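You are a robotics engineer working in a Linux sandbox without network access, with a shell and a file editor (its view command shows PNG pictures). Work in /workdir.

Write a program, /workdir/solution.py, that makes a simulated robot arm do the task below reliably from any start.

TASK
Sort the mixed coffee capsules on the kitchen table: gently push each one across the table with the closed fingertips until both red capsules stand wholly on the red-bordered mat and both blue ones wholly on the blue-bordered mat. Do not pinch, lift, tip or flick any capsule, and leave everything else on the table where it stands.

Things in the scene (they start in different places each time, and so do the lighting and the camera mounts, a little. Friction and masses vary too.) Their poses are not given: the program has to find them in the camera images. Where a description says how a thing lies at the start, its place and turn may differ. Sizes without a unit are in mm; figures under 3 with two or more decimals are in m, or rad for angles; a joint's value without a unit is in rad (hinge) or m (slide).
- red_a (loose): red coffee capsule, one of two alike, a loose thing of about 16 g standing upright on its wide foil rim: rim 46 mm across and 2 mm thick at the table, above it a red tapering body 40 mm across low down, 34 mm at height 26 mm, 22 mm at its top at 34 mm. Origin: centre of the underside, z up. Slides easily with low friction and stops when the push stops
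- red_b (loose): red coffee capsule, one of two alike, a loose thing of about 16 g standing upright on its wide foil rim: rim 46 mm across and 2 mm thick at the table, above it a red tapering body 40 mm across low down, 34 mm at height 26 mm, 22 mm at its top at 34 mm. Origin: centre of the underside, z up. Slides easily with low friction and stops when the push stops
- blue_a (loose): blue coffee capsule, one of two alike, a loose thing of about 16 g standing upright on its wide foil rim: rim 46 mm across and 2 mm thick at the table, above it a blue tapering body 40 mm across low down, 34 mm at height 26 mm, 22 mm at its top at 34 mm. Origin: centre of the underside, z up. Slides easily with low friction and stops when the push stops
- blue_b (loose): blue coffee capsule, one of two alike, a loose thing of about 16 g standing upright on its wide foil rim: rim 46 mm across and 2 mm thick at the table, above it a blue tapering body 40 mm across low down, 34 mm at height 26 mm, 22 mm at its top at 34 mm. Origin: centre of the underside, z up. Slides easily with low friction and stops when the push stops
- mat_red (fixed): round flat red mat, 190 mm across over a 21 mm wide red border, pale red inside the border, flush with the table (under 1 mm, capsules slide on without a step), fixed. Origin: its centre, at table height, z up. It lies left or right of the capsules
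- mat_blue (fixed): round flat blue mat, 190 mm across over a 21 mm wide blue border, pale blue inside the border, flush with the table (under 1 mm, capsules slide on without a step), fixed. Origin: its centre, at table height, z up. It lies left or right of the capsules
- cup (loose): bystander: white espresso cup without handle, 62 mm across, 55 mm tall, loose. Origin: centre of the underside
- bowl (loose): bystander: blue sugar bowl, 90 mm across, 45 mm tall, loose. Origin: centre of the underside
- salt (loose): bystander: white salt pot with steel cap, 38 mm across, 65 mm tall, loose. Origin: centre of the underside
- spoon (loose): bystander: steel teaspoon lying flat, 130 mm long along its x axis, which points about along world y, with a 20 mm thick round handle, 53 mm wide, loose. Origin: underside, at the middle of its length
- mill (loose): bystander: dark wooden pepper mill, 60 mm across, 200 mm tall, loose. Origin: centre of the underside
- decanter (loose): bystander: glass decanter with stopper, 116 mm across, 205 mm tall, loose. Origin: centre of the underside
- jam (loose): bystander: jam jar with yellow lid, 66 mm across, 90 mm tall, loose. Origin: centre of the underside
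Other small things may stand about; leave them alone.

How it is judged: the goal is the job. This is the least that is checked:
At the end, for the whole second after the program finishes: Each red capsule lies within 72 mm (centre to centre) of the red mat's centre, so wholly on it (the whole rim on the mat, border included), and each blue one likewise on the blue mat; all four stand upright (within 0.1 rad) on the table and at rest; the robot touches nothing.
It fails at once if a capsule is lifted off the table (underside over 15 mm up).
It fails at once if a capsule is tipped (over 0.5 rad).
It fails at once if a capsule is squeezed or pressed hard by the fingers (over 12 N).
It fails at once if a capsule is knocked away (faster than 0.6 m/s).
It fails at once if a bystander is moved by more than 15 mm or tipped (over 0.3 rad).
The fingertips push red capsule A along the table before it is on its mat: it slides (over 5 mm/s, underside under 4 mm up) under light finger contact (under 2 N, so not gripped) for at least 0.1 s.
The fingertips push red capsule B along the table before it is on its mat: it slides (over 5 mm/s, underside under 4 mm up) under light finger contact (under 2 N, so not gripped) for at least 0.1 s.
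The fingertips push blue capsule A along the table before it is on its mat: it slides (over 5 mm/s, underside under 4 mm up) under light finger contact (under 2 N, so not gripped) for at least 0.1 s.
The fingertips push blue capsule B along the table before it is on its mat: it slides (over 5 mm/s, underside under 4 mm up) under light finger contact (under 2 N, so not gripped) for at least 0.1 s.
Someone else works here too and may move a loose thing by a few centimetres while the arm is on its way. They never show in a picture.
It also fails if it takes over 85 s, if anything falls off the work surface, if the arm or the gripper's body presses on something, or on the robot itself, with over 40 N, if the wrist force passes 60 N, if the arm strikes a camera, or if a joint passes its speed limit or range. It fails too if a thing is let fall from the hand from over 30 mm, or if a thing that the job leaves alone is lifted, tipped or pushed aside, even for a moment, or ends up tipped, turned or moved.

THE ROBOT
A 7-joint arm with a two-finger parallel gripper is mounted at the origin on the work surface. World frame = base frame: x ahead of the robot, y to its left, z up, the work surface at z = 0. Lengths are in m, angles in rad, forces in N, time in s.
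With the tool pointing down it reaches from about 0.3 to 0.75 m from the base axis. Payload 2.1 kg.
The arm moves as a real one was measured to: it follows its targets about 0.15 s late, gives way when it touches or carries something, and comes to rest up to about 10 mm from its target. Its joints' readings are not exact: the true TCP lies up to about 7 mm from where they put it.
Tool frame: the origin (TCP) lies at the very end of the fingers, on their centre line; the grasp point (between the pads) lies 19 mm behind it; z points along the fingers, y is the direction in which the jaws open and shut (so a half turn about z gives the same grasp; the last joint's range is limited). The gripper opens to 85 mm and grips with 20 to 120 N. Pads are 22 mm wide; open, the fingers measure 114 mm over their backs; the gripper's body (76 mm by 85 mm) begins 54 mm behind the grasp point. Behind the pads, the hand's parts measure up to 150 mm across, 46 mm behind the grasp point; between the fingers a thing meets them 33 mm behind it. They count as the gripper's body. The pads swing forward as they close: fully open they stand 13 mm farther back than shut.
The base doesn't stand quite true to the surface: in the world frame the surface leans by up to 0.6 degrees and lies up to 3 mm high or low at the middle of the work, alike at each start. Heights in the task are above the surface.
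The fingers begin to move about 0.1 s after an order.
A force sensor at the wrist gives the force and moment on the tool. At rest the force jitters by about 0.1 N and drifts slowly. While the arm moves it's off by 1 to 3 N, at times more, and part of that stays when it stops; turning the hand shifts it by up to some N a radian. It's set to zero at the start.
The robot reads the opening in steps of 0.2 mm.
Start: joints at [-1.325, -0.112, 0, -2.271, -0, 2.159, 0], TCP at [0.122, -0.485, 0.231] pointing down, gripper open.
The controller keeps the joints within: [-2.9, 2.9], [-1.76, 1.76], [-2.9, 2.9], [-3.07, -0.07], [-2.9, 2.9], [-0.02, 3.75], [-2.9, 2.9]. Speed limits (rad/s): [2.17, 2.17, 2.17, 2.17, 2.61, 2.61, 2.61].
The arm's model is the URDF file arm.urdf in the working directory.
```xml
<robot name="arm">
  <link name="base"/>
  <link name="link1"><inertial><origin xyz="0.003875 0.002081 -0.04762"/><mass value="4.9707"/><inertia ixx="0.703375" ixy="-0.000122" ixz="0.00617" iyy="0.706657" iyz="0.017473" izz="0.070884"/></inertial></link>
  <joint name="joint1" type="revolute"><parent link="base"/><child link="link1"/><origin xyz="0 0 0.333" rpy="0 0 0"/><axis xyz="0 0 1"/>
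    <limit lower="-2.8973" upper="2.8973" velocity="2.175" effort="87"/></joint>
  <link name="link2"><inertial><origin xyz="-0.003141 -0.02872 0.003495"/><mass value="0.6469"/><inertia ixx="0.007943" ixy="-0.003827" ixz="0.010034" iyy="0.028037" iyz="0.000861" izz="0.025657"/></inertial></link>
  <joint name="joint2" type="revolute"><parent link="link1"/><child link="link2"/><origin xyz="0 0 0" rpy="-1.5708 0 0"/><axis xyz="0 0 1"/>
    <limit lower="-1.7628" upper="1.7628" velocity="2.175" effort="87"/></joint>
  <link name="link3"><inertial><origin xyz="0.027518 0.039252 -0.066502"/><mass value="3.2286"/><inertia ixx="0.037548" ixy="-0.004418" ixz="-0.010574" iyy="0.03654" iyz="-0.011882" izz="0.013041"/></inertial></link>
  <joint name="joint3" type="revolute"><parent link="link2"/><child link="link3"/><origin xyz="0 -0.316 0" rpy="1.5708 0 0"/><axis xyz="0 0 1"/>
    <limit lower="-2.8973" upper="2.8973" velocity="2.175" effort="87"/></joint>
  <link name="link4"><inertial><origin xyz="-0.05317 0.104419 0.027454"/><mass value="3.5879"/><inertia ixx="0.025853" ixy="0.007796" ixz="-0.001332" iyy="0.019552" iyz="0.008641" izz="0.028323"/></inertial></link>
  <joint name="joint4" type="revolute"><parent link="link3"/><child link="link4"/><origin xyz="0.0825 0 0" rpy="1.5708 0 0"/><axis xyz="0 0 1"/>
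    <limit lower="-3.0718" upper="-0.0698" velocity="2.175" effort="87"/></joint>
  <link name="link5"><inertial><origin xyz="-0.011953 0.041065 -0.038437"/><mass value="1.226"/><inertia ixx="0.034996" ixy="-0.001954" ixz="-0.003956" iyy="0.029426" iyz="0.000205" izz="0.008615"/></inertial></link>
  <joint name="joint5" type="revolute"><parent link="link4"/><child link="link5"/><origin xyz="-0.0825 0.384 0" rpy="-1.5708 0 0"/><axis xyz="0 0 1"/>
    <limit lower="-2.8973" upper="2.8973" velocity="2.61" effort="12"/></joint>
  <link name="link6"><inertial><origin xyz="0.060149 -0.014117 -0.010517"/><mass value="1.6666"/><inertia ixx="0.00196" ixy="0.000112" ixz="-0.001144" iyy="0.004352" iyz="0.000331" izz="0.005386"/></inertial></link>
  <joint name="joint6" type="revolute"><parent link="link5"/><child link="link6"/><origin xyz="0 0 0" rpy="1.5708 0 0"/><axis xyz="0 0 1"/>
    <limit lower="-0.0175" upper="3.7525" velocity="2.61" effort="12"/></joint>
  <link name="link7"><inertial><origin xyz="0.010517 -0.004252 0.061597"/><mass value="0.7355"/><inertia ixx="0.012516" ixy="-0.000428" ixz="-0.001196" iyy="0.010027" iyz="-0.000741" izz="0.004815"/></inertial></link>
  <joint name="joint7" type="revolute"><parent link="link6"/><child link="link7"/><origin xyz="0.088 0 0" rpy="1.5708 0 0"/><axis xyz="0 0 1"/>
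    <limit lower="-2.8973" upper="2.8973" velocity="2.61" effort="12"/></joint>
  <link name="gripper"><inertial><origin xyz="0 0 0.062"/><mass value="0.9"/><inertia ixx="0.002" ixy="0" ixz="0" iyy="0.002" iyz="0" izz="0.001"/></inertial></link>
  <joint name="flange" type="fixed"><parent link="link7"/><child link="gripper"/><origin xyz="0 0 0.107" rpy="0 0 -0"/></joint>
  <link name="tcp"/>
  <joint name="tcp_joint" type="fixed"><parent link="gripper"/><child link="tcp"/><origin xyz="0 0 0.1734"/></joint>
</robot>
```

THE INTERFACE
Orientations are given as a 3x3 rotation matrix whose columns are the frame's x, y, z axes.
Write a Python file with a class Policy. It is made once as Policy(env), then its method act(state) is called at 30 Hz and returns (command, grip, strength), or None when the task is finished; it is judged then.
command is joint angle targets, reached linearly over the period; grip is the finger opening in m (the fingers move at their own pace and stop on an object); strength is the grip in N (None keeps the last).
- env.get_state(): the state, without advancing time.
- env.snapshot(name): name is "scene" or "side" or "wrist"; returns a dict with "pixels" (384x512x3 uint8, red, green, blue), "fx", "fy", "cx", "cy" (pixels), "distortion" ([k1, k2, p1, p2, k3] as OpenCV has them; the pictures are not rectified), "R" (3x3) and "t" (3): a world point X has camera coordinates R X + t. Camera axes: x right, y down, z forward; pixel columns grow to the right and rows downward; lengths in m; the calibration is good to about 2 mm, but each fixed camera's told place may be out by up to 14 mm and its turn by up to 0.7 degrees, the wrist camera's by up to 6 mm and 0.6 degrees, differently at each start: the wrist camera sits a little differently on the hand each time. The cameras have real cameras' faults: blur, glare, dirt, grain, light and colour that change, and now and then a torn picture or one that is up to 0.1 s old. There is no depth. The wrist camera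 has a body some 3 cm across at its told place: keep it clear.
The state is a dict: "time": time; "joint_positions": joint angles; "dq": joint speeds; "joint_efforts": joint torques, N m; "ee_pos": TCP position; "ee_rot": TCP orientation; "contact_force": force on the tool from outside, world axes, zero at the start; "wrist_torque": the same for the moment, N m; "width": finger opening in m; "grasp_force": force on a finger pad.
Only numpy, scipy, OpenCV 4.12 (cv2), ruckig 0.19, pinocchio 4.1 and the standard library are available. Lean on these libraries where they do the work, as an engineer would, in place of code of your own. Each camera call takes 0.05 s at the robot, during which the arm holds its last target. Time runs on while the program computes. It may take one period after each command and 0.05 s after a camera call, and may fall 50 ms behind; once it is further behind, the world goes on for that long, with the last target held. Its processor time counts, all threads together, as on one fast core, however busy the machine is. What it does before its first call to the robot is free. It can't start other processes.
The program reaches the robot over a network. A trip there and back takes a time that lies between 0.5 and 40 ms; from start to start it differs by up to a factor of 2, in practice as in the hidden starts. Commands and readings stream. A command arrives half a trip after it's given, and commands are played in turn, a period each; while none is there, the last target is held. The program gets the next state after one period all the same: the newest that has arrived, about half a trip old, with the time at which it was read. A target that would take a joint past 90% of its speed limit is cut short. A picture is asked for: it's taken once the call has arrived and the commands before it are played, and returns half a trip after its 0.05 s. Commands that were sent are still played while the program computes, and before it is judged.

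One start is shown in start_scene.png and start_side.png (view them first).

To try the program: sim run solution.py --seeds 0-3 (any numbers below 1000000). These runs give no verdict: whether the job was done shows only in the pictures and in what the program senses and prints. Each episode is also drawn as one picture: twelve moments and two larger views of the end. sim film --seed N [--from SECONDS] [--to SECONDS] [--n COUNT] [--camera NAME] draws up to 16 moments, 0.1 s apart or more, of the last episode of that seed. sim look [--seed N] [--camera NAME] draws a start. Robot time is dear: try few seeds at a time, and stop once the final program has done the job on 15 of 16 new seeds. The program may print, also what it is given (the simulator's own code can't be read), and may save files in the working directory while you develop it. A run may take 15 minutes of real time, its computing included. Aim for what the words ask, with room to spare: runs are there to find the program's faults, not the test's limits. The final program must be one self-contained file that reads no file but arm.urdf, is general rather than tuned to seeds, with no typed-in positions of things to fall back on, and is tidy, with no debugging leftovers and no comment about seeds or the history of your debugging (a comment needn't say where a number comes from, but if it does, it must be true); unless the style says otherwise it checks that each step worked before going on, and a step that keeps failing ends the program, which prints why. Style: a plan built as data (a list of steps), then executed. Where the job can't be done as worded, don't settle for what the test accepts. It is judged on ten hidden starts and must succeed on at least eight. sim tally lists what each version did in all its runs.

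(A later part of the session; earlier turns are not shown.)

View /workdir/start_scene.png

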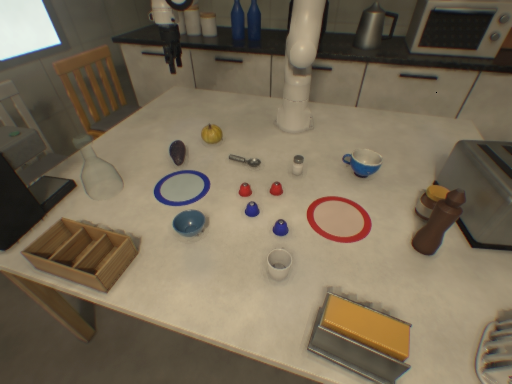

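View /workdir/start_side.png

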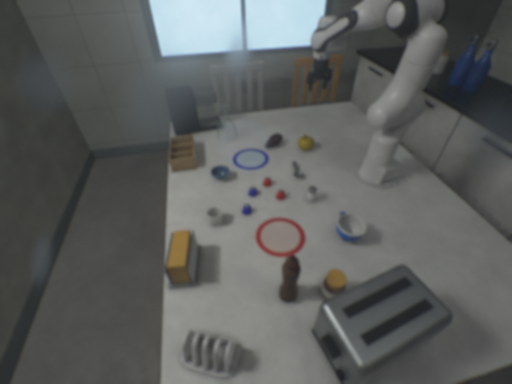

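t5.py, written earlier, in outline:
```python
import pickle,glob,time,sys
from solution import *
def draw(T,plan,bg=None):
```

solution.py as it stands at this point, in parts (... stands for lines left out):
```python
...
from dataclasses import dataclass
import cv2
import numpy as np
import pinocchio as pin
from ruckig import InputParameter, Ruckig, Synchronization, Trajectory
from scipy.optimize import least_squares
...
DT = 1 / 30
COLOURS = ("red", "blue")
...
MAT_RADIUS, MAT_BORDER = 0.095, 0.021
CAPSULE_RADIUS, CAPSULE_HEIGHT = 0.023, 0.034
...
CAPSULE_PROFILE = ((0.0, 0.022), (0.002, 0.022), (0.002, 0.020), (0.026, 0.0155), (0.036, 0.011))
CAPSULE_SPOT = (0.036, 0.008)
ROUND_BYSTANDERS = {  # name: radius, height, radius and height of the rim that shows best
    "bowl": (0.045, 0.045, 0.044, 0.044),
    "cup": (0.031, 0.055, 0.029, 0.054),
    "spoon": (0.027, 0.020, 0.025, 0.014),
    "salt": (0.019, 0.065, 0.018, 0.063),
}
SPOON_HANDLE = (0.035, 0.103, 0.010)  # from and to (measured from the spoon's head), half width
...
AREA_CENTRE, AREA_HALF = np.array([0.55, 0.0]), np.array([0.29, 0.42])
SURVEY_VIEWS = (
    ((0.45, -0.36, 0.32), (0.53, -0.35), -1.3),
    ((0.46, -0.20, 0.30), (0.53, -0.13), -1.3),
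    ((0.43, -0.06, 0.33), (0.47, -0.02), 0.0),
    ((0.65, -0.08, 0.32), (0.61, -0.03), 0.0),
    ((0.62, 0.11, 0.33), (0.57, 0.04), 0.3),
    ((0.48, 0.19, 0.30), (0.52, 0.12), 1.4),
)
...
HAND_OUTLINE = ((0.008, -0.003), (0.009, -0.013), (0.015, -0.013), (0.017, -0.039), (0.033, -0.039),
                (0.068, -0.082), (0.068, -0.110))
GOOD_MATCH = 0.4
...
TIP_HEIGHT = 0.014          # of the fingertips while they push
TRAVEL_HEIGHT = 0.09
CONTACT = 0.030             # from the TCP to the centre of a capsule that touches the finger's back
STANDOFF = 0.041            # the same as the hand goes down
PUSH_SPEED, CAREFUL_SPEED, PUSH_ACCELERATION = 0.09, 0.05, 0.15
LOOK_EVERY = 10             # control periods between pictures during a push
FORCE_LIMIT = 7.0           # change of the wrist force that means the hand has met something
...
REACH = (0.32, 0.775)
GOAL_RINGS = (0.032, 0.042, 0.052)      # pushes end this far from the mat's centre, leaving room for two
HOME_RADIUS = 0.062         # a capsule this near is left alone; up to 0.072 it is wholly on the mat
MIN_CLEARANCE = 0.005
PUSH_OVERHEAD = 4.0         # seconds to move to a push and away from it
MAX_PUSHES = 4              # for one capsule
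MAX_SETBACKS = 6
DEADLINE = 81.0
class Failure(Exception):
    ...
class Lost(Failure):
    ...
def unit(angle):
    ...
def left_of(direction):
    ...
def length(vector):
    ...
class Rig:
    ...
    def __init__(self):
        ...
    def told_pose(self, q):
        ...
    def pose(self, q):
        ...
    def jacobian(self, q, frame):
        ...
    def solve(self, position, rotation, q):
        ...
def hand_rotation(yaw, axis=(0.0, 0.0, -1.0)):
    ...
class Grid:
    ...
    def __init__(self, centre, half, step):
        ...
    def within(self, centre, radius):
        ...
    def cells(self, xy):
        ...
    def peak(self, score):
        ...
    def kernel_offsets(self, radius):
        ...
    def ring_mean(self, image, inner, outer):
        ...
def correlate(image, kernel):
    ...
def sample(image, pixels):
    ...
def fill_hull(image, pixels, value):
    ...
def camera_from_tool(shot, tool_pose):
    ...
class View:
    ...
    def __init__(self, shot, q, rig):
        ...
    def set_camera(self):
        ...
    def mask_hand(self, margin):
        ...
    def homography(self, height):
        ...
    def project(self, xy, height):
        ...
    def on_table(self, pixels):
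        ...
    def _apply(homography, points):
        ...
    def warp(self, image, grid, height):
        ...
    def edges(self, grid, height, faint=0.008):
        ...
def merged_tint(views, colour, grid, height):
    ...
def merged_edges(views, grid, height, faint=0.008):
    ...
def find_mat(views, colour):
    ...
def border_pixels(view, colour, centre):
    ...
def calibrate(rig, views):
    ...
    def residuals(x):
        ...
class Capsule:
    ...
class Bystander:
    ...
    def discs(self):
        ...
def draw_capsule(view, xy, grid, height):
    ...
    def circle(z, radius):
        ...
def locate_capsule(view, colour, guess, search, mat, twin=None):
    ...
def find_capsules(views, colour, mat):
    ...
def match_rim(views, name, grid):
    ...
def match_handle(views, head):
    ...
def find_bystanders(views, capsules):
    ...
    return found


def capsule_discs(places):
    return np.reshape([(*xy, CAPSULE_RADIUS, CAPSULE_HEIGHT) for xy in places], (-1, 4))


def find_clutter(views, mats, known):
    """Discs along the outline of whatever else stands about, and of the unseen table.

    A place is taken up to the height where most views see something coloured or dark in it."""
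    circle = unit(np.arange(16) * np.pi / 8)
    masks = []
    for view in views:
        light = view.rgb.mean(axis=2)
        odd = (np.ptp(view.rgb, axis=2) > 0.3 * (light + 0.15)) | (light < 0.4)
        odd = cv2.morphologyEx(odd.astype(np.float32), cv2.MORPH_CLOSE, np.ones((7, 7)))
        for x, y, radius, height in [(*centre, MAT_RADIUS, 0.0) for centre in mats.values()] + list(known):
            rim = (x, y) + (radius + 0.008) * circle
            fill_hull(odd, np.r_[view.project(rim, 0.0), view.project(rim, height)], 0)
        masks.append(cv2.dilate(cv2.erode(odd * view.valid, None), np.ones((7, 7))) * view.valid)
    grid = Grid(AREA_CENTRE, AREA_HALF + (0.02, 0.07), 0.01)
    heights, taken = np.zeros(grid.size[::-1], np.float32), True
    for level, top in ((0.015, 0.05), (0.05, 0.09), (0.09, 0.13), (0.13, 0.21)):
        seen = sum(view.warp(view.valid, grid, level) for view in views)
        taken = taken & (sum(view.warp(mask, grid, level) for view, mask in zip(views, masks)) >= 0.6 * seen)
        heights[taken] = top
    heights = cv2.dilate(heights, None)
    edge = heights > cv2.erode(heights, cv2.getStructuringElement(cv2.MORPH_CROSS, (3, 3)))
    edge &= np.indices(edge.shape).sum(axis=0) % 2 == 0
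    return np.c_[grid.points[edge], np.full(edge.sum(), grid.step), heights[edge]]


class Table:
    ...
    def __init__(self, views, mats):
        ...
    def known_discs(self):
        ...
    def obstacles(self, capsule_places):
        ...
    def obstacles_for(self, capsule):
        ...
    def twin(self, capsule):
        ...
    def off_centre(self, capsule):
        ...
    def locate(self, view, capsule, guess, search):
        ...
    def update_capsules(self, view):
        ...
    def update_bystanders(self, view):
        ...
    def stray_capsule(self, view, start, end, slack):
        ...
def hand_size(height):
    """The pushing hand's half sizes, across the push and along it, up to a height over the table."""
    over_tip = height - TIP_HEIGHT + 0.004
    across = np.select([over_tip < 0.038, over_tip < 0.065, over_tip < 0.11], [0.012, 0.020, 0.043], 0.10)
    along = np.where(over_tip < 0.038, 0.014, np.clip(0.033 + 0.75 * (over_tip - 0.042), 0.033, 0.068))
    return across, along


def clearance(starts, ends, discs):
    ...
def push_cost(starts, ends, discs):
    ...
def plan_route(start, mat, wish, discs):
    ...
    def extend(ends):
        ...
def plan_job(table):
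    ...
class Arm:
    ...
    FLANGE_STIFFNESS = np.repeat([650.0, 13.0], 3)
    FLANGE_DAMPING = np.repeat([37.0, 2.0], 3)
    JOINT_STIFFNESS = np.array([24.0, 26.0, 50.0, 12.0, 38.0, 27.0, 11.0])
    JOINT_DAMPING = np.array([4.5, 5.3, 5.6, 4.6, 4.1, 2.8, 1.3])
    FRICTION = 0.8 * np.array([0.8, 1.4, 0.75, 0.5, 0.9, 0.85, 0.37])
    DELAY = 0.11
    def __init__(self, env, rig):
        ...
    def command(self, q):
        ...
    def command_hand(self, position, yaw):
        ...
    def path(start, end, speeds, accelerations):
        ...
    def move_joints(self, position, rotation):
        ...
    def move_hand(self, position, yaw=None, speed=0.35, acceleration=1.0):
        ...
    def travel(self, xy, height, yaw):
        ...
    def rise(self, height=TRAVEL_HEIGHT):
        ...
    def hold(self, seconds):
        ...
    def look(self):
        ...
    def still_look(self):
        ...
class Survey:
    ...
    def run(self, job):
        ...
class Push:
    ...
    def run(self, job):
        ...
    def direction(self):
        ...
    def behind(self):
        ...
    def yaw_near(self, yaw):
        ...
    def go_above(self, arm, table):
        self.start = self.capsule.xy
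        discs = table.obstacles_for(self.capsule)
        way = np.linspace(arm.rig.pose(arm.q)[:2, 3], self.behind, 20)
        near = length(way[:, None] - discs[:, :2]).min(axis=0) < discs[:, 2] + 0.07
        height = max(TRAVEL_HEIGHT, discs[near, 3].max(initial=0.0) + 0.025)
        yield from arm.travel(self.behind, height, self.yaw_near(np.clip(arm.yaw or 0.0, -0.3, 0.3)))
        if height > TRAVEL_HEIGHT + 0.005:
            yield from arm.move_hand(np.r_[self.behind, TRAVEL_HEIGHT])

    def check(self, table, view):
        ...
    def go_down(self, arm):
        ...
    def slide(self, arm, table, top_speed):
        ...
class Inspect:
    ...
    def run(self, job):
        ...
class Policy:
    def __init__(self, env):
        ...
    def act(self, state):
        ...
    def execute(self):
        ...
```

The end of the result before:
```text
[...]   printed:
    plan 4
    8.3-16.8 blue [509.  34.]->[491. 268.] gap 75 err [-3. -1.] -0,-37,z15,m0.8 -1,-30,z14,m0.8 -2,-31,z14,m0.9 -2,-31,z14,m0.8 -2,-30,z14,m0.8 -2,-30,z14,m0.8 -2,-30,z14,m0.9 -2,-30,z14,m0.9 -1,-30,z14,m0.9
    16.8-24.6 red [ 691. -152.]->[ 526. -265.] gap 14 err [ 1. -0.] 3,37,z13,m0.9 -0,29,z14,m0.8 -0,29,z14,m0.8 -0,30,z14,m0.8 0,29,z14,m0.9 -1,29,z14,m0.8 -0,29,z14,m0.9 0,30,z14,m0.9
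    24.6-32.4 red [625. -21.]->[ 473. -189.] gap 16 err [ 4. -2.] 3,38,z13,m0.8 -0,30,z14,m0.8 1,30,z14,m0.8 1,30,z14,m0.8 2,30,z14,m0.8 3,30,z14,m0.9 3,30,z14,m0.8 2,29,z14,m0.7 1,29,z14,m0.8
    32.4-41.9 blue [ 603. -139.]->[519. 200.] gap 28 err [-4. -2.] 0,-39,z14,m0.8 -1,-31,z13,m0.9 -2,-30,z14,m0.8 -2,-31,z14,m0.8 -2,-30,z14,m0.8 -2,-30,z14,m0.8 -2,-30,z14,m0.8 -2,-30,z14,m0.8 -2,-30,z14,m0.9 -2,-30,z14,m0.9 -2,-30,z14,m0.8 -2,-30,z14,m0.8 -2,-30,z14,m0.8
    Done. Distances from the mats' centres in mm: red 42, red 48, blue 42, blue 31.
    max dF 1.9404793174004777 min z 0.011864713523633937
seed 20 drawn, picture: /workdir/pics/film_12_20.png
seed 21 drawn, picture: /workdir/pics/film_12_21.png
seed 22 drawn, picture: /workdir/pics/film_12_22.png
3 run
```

```bash
cd /workdir; rm data/T_*; cat > t6.py <<'E'
from t5 import *
rows=[]
for f in sorted(glob.glob('data/r_*'))[-int(sys.argv[1]):]:
    L=pickle.load(open(f,'rb')); rig=Rig(); rig.told_mount=L['rig'][0]
    V=[View(s[0],s[1]['joint_positions'],rig) for s in L['shots'][:6]]
    T=Table(V,calibrate(rig,V)); rows.append(draw(T,plan_job(T),bgf(V))); pickle.dump(T,open(f.replace('r_','T_'),'wb'))
rows+=[rows[0]*0]*(-len(rows)%min(5,len(rows)))
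cv2.imwrite('m0.png',np.vstack([np.hstack(rows[i:i+5]) for i in range(0,len(rows),5)]))
E
python t6.py 3; sed -i 's/it%5/it%len(Ts)/' fuzz.py; OMP_NUM_THREADS=1 python fuzz.py 400
```

View /workdir/m0.png

View /workdir/m.png

View /workdir/pics/film_12_22.png

```text
375 unsolved 8
[[ 3.   8.3 34.9  0. ]
 [ 4.  12.6 38.2  0. ]
 [ 4.  14.8 40.9  0. ]
 [ 5.  21.5 46.7  0.1]
 [ 6.  28.  54.9  0.2]
 [ 7.  28.  59.4  0.3]
 [ 7.  28.  63.3  0.4]]
```

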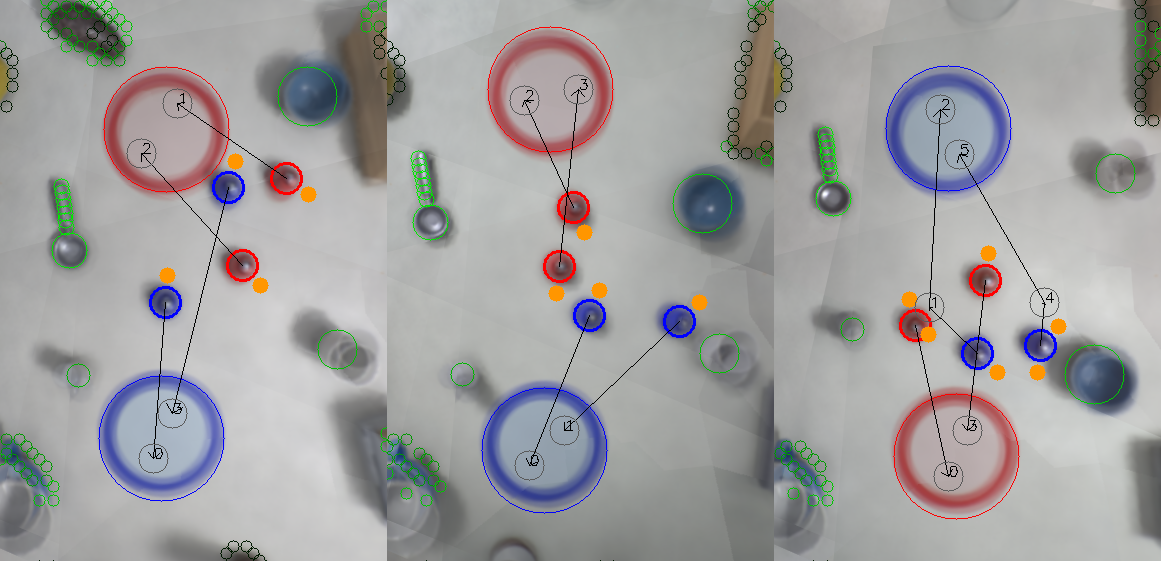

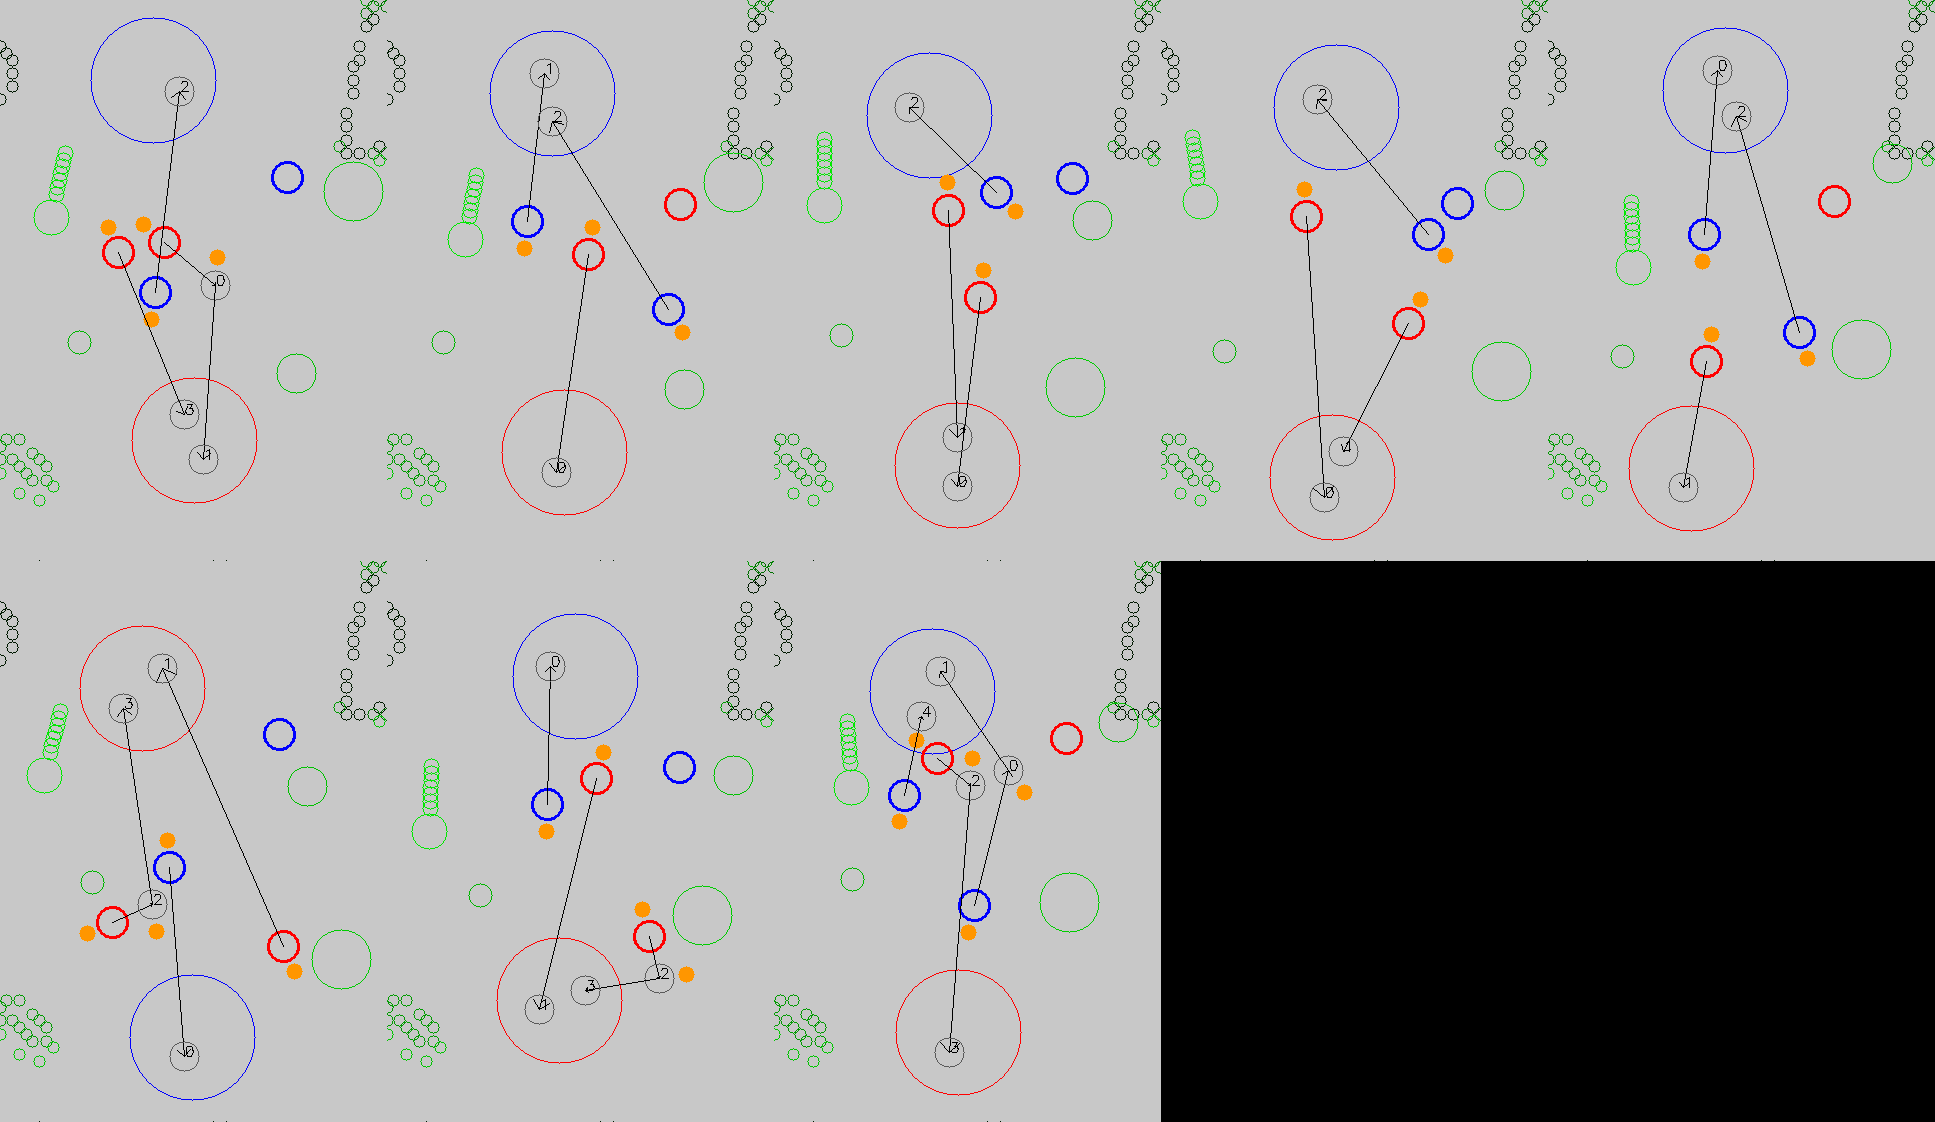

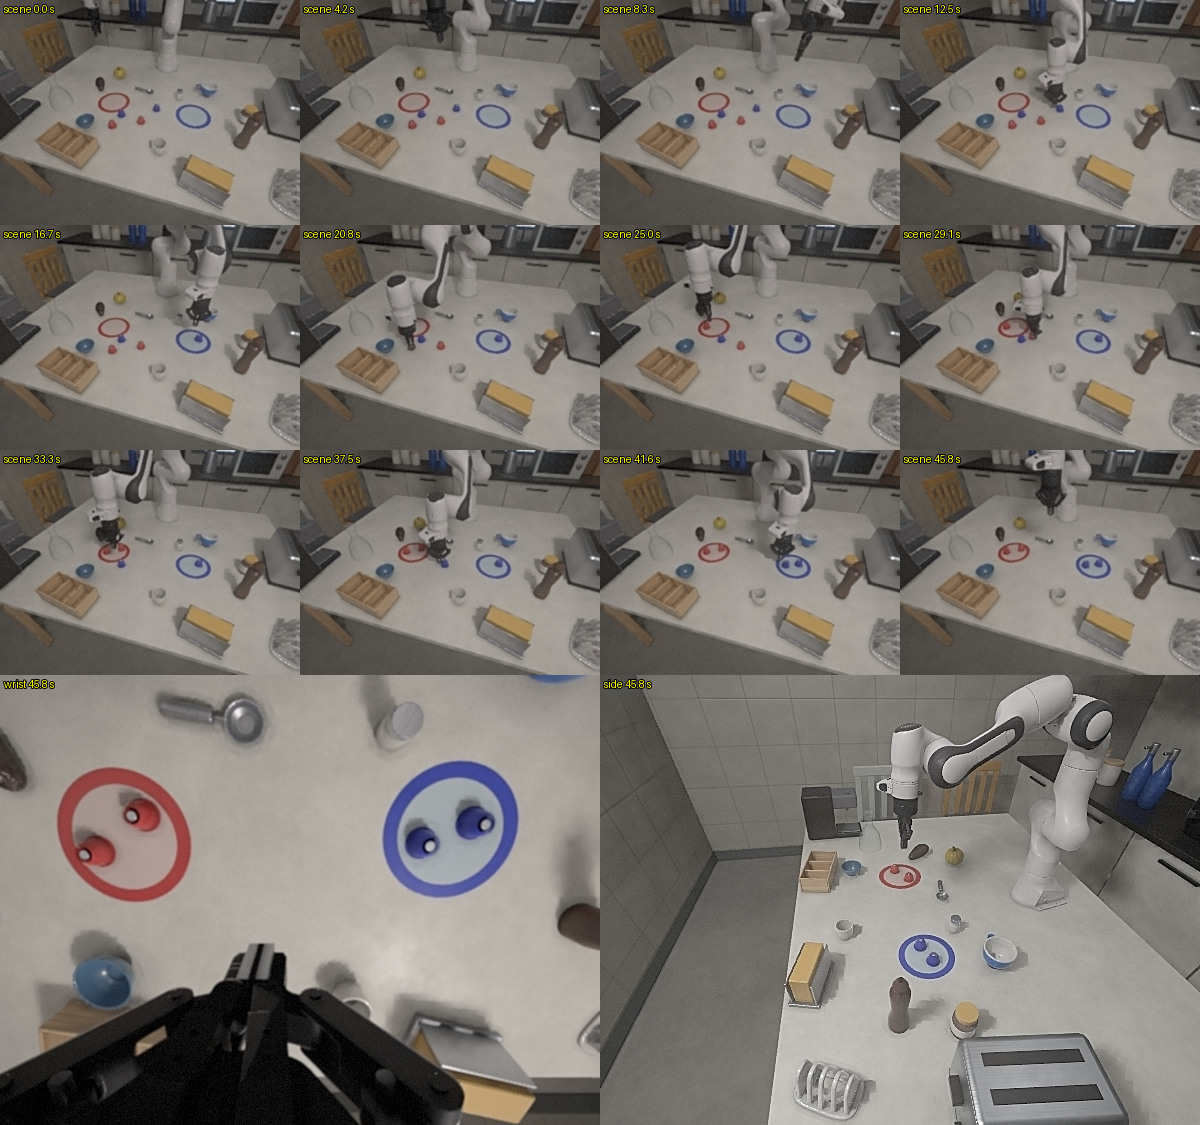

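```bash
cd /workdir; cat > t7.py <<'E'
from t5 import *
rows=[]
for f in sorted(glob.glob('data/r_*'))[-3:]:
    L=pickle.load(open(f,'rb')); rig=Rig(); rig.told_mount=L['rig'][0]
    V=[View(s[0],s[1]['joint_positions'],rig) for s in L['shots'][:6]]; r=[]
    for v in [V[i] for i in (0,1,3,5)]:
        light=v.rgb.mean(2); ch=np.ptp(v.rgb,axis=2)/(light+.15); lg=np.log(light+.1); g=np.hypot(cv2.Sobel(lg,-1,1,0),cv2.Sobel(lg,-1,0,1))/8
        im=(v.rgb[...,::-1]*150).clip(0,255).astype(np.uint8); im[ch>.2]=(0,200,255); im[ch>.3]=(0,0,255); im[light<.4]=(255,0,0); im[g>.05]=(0,120,0); im[g>.08]=(0,255,0); r.append(im)
    rows.append(np.hstack(r))
cv2.imwrite('m.png',np.vstack(rows))
E
python t7.py
```

View /workdir/m.png

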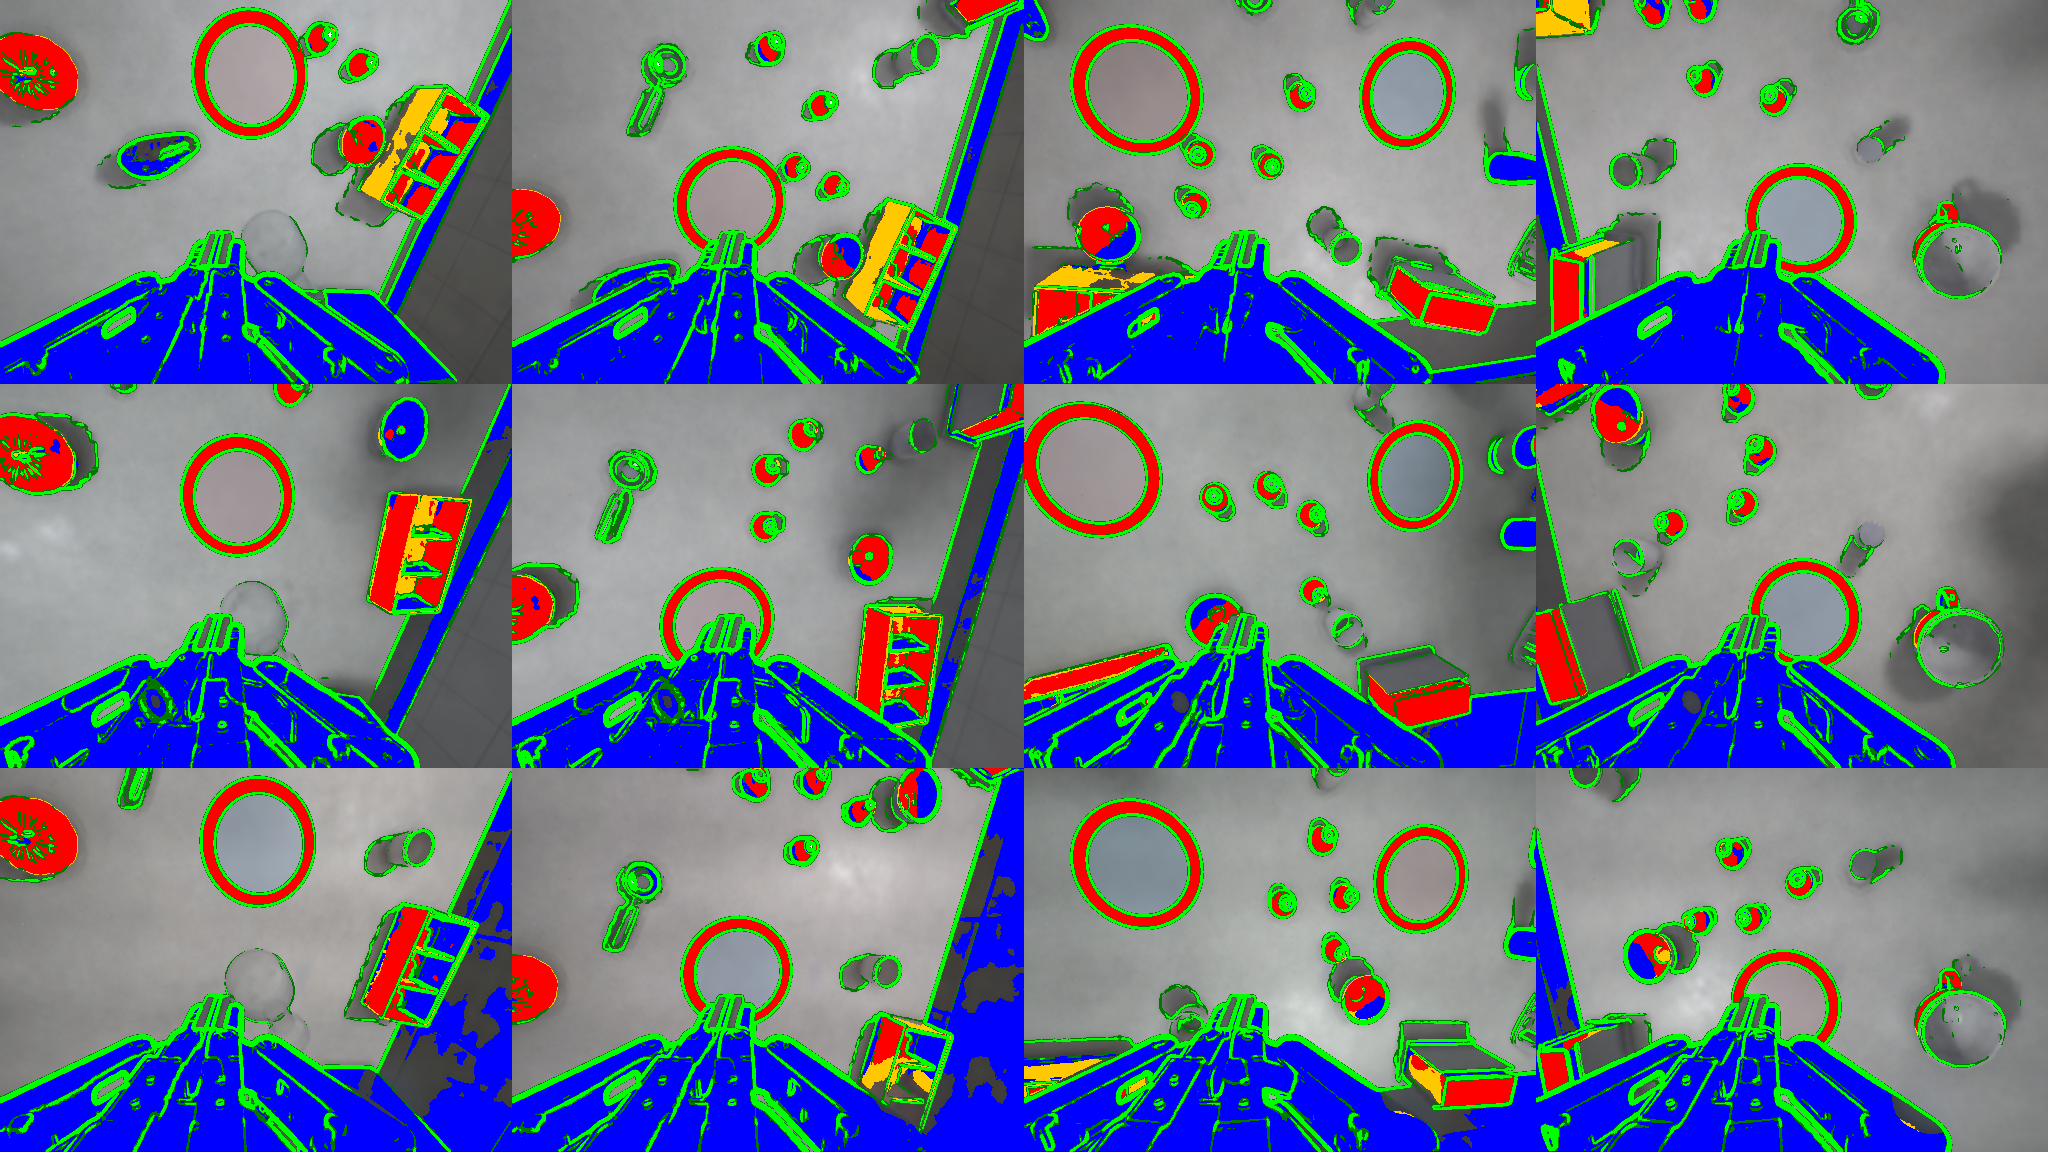

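```bash
cd /workdir; python - <<'E'
s=open('solution.py').read()
def rep(a,b):
    global s
    assert s.count(a)==1,a
    s=s.replace(a,b)
a=s.index("def find_clutter"); b=s.index("    grid = Grid(AREA_CENTRE, AREA_HALF + (0.02")
s=s[:a]+'''def clutter_mask(view, mats, known):
    """Pixels of things not yet known: whatever is coloured, dark or sharply outlined."""
    circle = unit(np.arange(24) * np.pi / 12)
    light = view.rgb.mean(axis=2)
    open_table, near_known = view.valid.copy(), np.zeros_like(view.valid)
    for centre in mats.values():
        fill_hull(open_table, view.project(centre + (MAT_RADIUS + 0.006) * circle, 0.0), 0)
    for x, y, radius, height in known:
        for image, margin, value in ((open_table, 0.008, 0), (near_known, 0.025, 1)):
            rim = (x, y) + (radius + margin) * circle
            fill_hull(image, np.r_[view.project(rim, 0.0), view.project(rim, height)], value)
    log = np.log(light + 0.1)
    contrast = cv2.magnitude(cv2.Sobel(log, -1, 1, 0), cv2.Sobel(log, -1, 0, 1)) / 8
    outlines = cv2.morphologyEx((contrast > 0.04) * open_table, cv2.MORPH_CLOSE, np.ones((13, 13)))
    _, labels = cv2.connectedComponents(outlines.astype(np.uint8))
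    outlines[np.isin(labels, labels[near_known > 0])] = 0       # these are the known things' shadows
    mask = ((np.ptp(view.rgb, axis=2) > 0.18 * (light + 0.15)) | (light < 0.4) | (outlines > 0)) * open_table
    mask = cv2.morphologyEx(mask, cv2.MORPH_CLOSE, np.ones((7, 7))).astype(np.uint8)
    contours, _ = cv2.findContours(mask, cv2.RETR_EXTERNAL, cv2.CHAIN_APPROX_SIMPLE)
    mask = cv2.drawContours(np.zeros_like(light), [c for c in contours if cv2.contourArea(c) > 60], -1, 1, cv2.FILLED)
    return cv2.dilate(mask, np.ones((5, 5))) * view.valid


def find_clutter(views, mats, known):
    """Discs along the outline of whatever else stands about, and of the unseen table.

    A place counts as taken up to the height at which most views still see something in it."""
    masks = [clutter_mask(view, mats, known) for view in views]
'''+s[b:]
rep("across = np.select([over_tip < 0.038, over_tip < 0.065, over_tip < 0.11], [0.012, 0.020, 0.043], 0.10)","across = np.select([over_tip < 0.038, over_tip < 0.065], [0.012, 0.020], 0.045)")
rep("""        yield from arm.travel(self.behind, height, self.yaw_near(np.clip(arm.yaw or 0.0, -0.3, 0.3)))
""","""        x, y = (self.behind + self.end) / 2
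        outward = np.clip(1.5 * np.arctan2(y, x), -0.8, 0.8)    # this keeps the camera on the base's side
        yield from arm.travel(self.behind, height, self.yaw_near(outward))
""")
open('solution.py','w').write(s)
E
rm data/T_*; python t6.py 3; OMP_NUM_THREADS=1 python fuzz.py 400;  python t5.py >/dev/null; rm data/T_17992199* 2>/dev/null; ls data
```

View /workdir/m0.png

View /workdir/m.png

```text
347 unsolved 1
[[ 4.   8.5 37.1  0. ]
 [ 4.  12.8 38.3  0. ]
 [ 4.  14.7 40.2  0. ]
 [ 5.  21.1 46.9  0.2]
 [ 6.  28.  55.1  0.3]
 [ 7.  28.  59.3  0.5]
 [ 7.  28.  62.8  0.6]]
T_1799219875931670190.pkl
T_1799219899732453226.pkl
T_1799220852770840062.pkl
T_1799220858606180457.pkl
T_1799220863398201668.pkl
p_1799219875931670190.pkl
p_1799219899732453226.pkl
p_1799219922415094786.pkl
p_1799219943643433439.pkl
p_1799219965280611940.pkl
r_1799220661000296812.pkl
r_1799220852770840062.pkl
r_1799220858606180457.pkl
r_1799220863398201668.pkl
```

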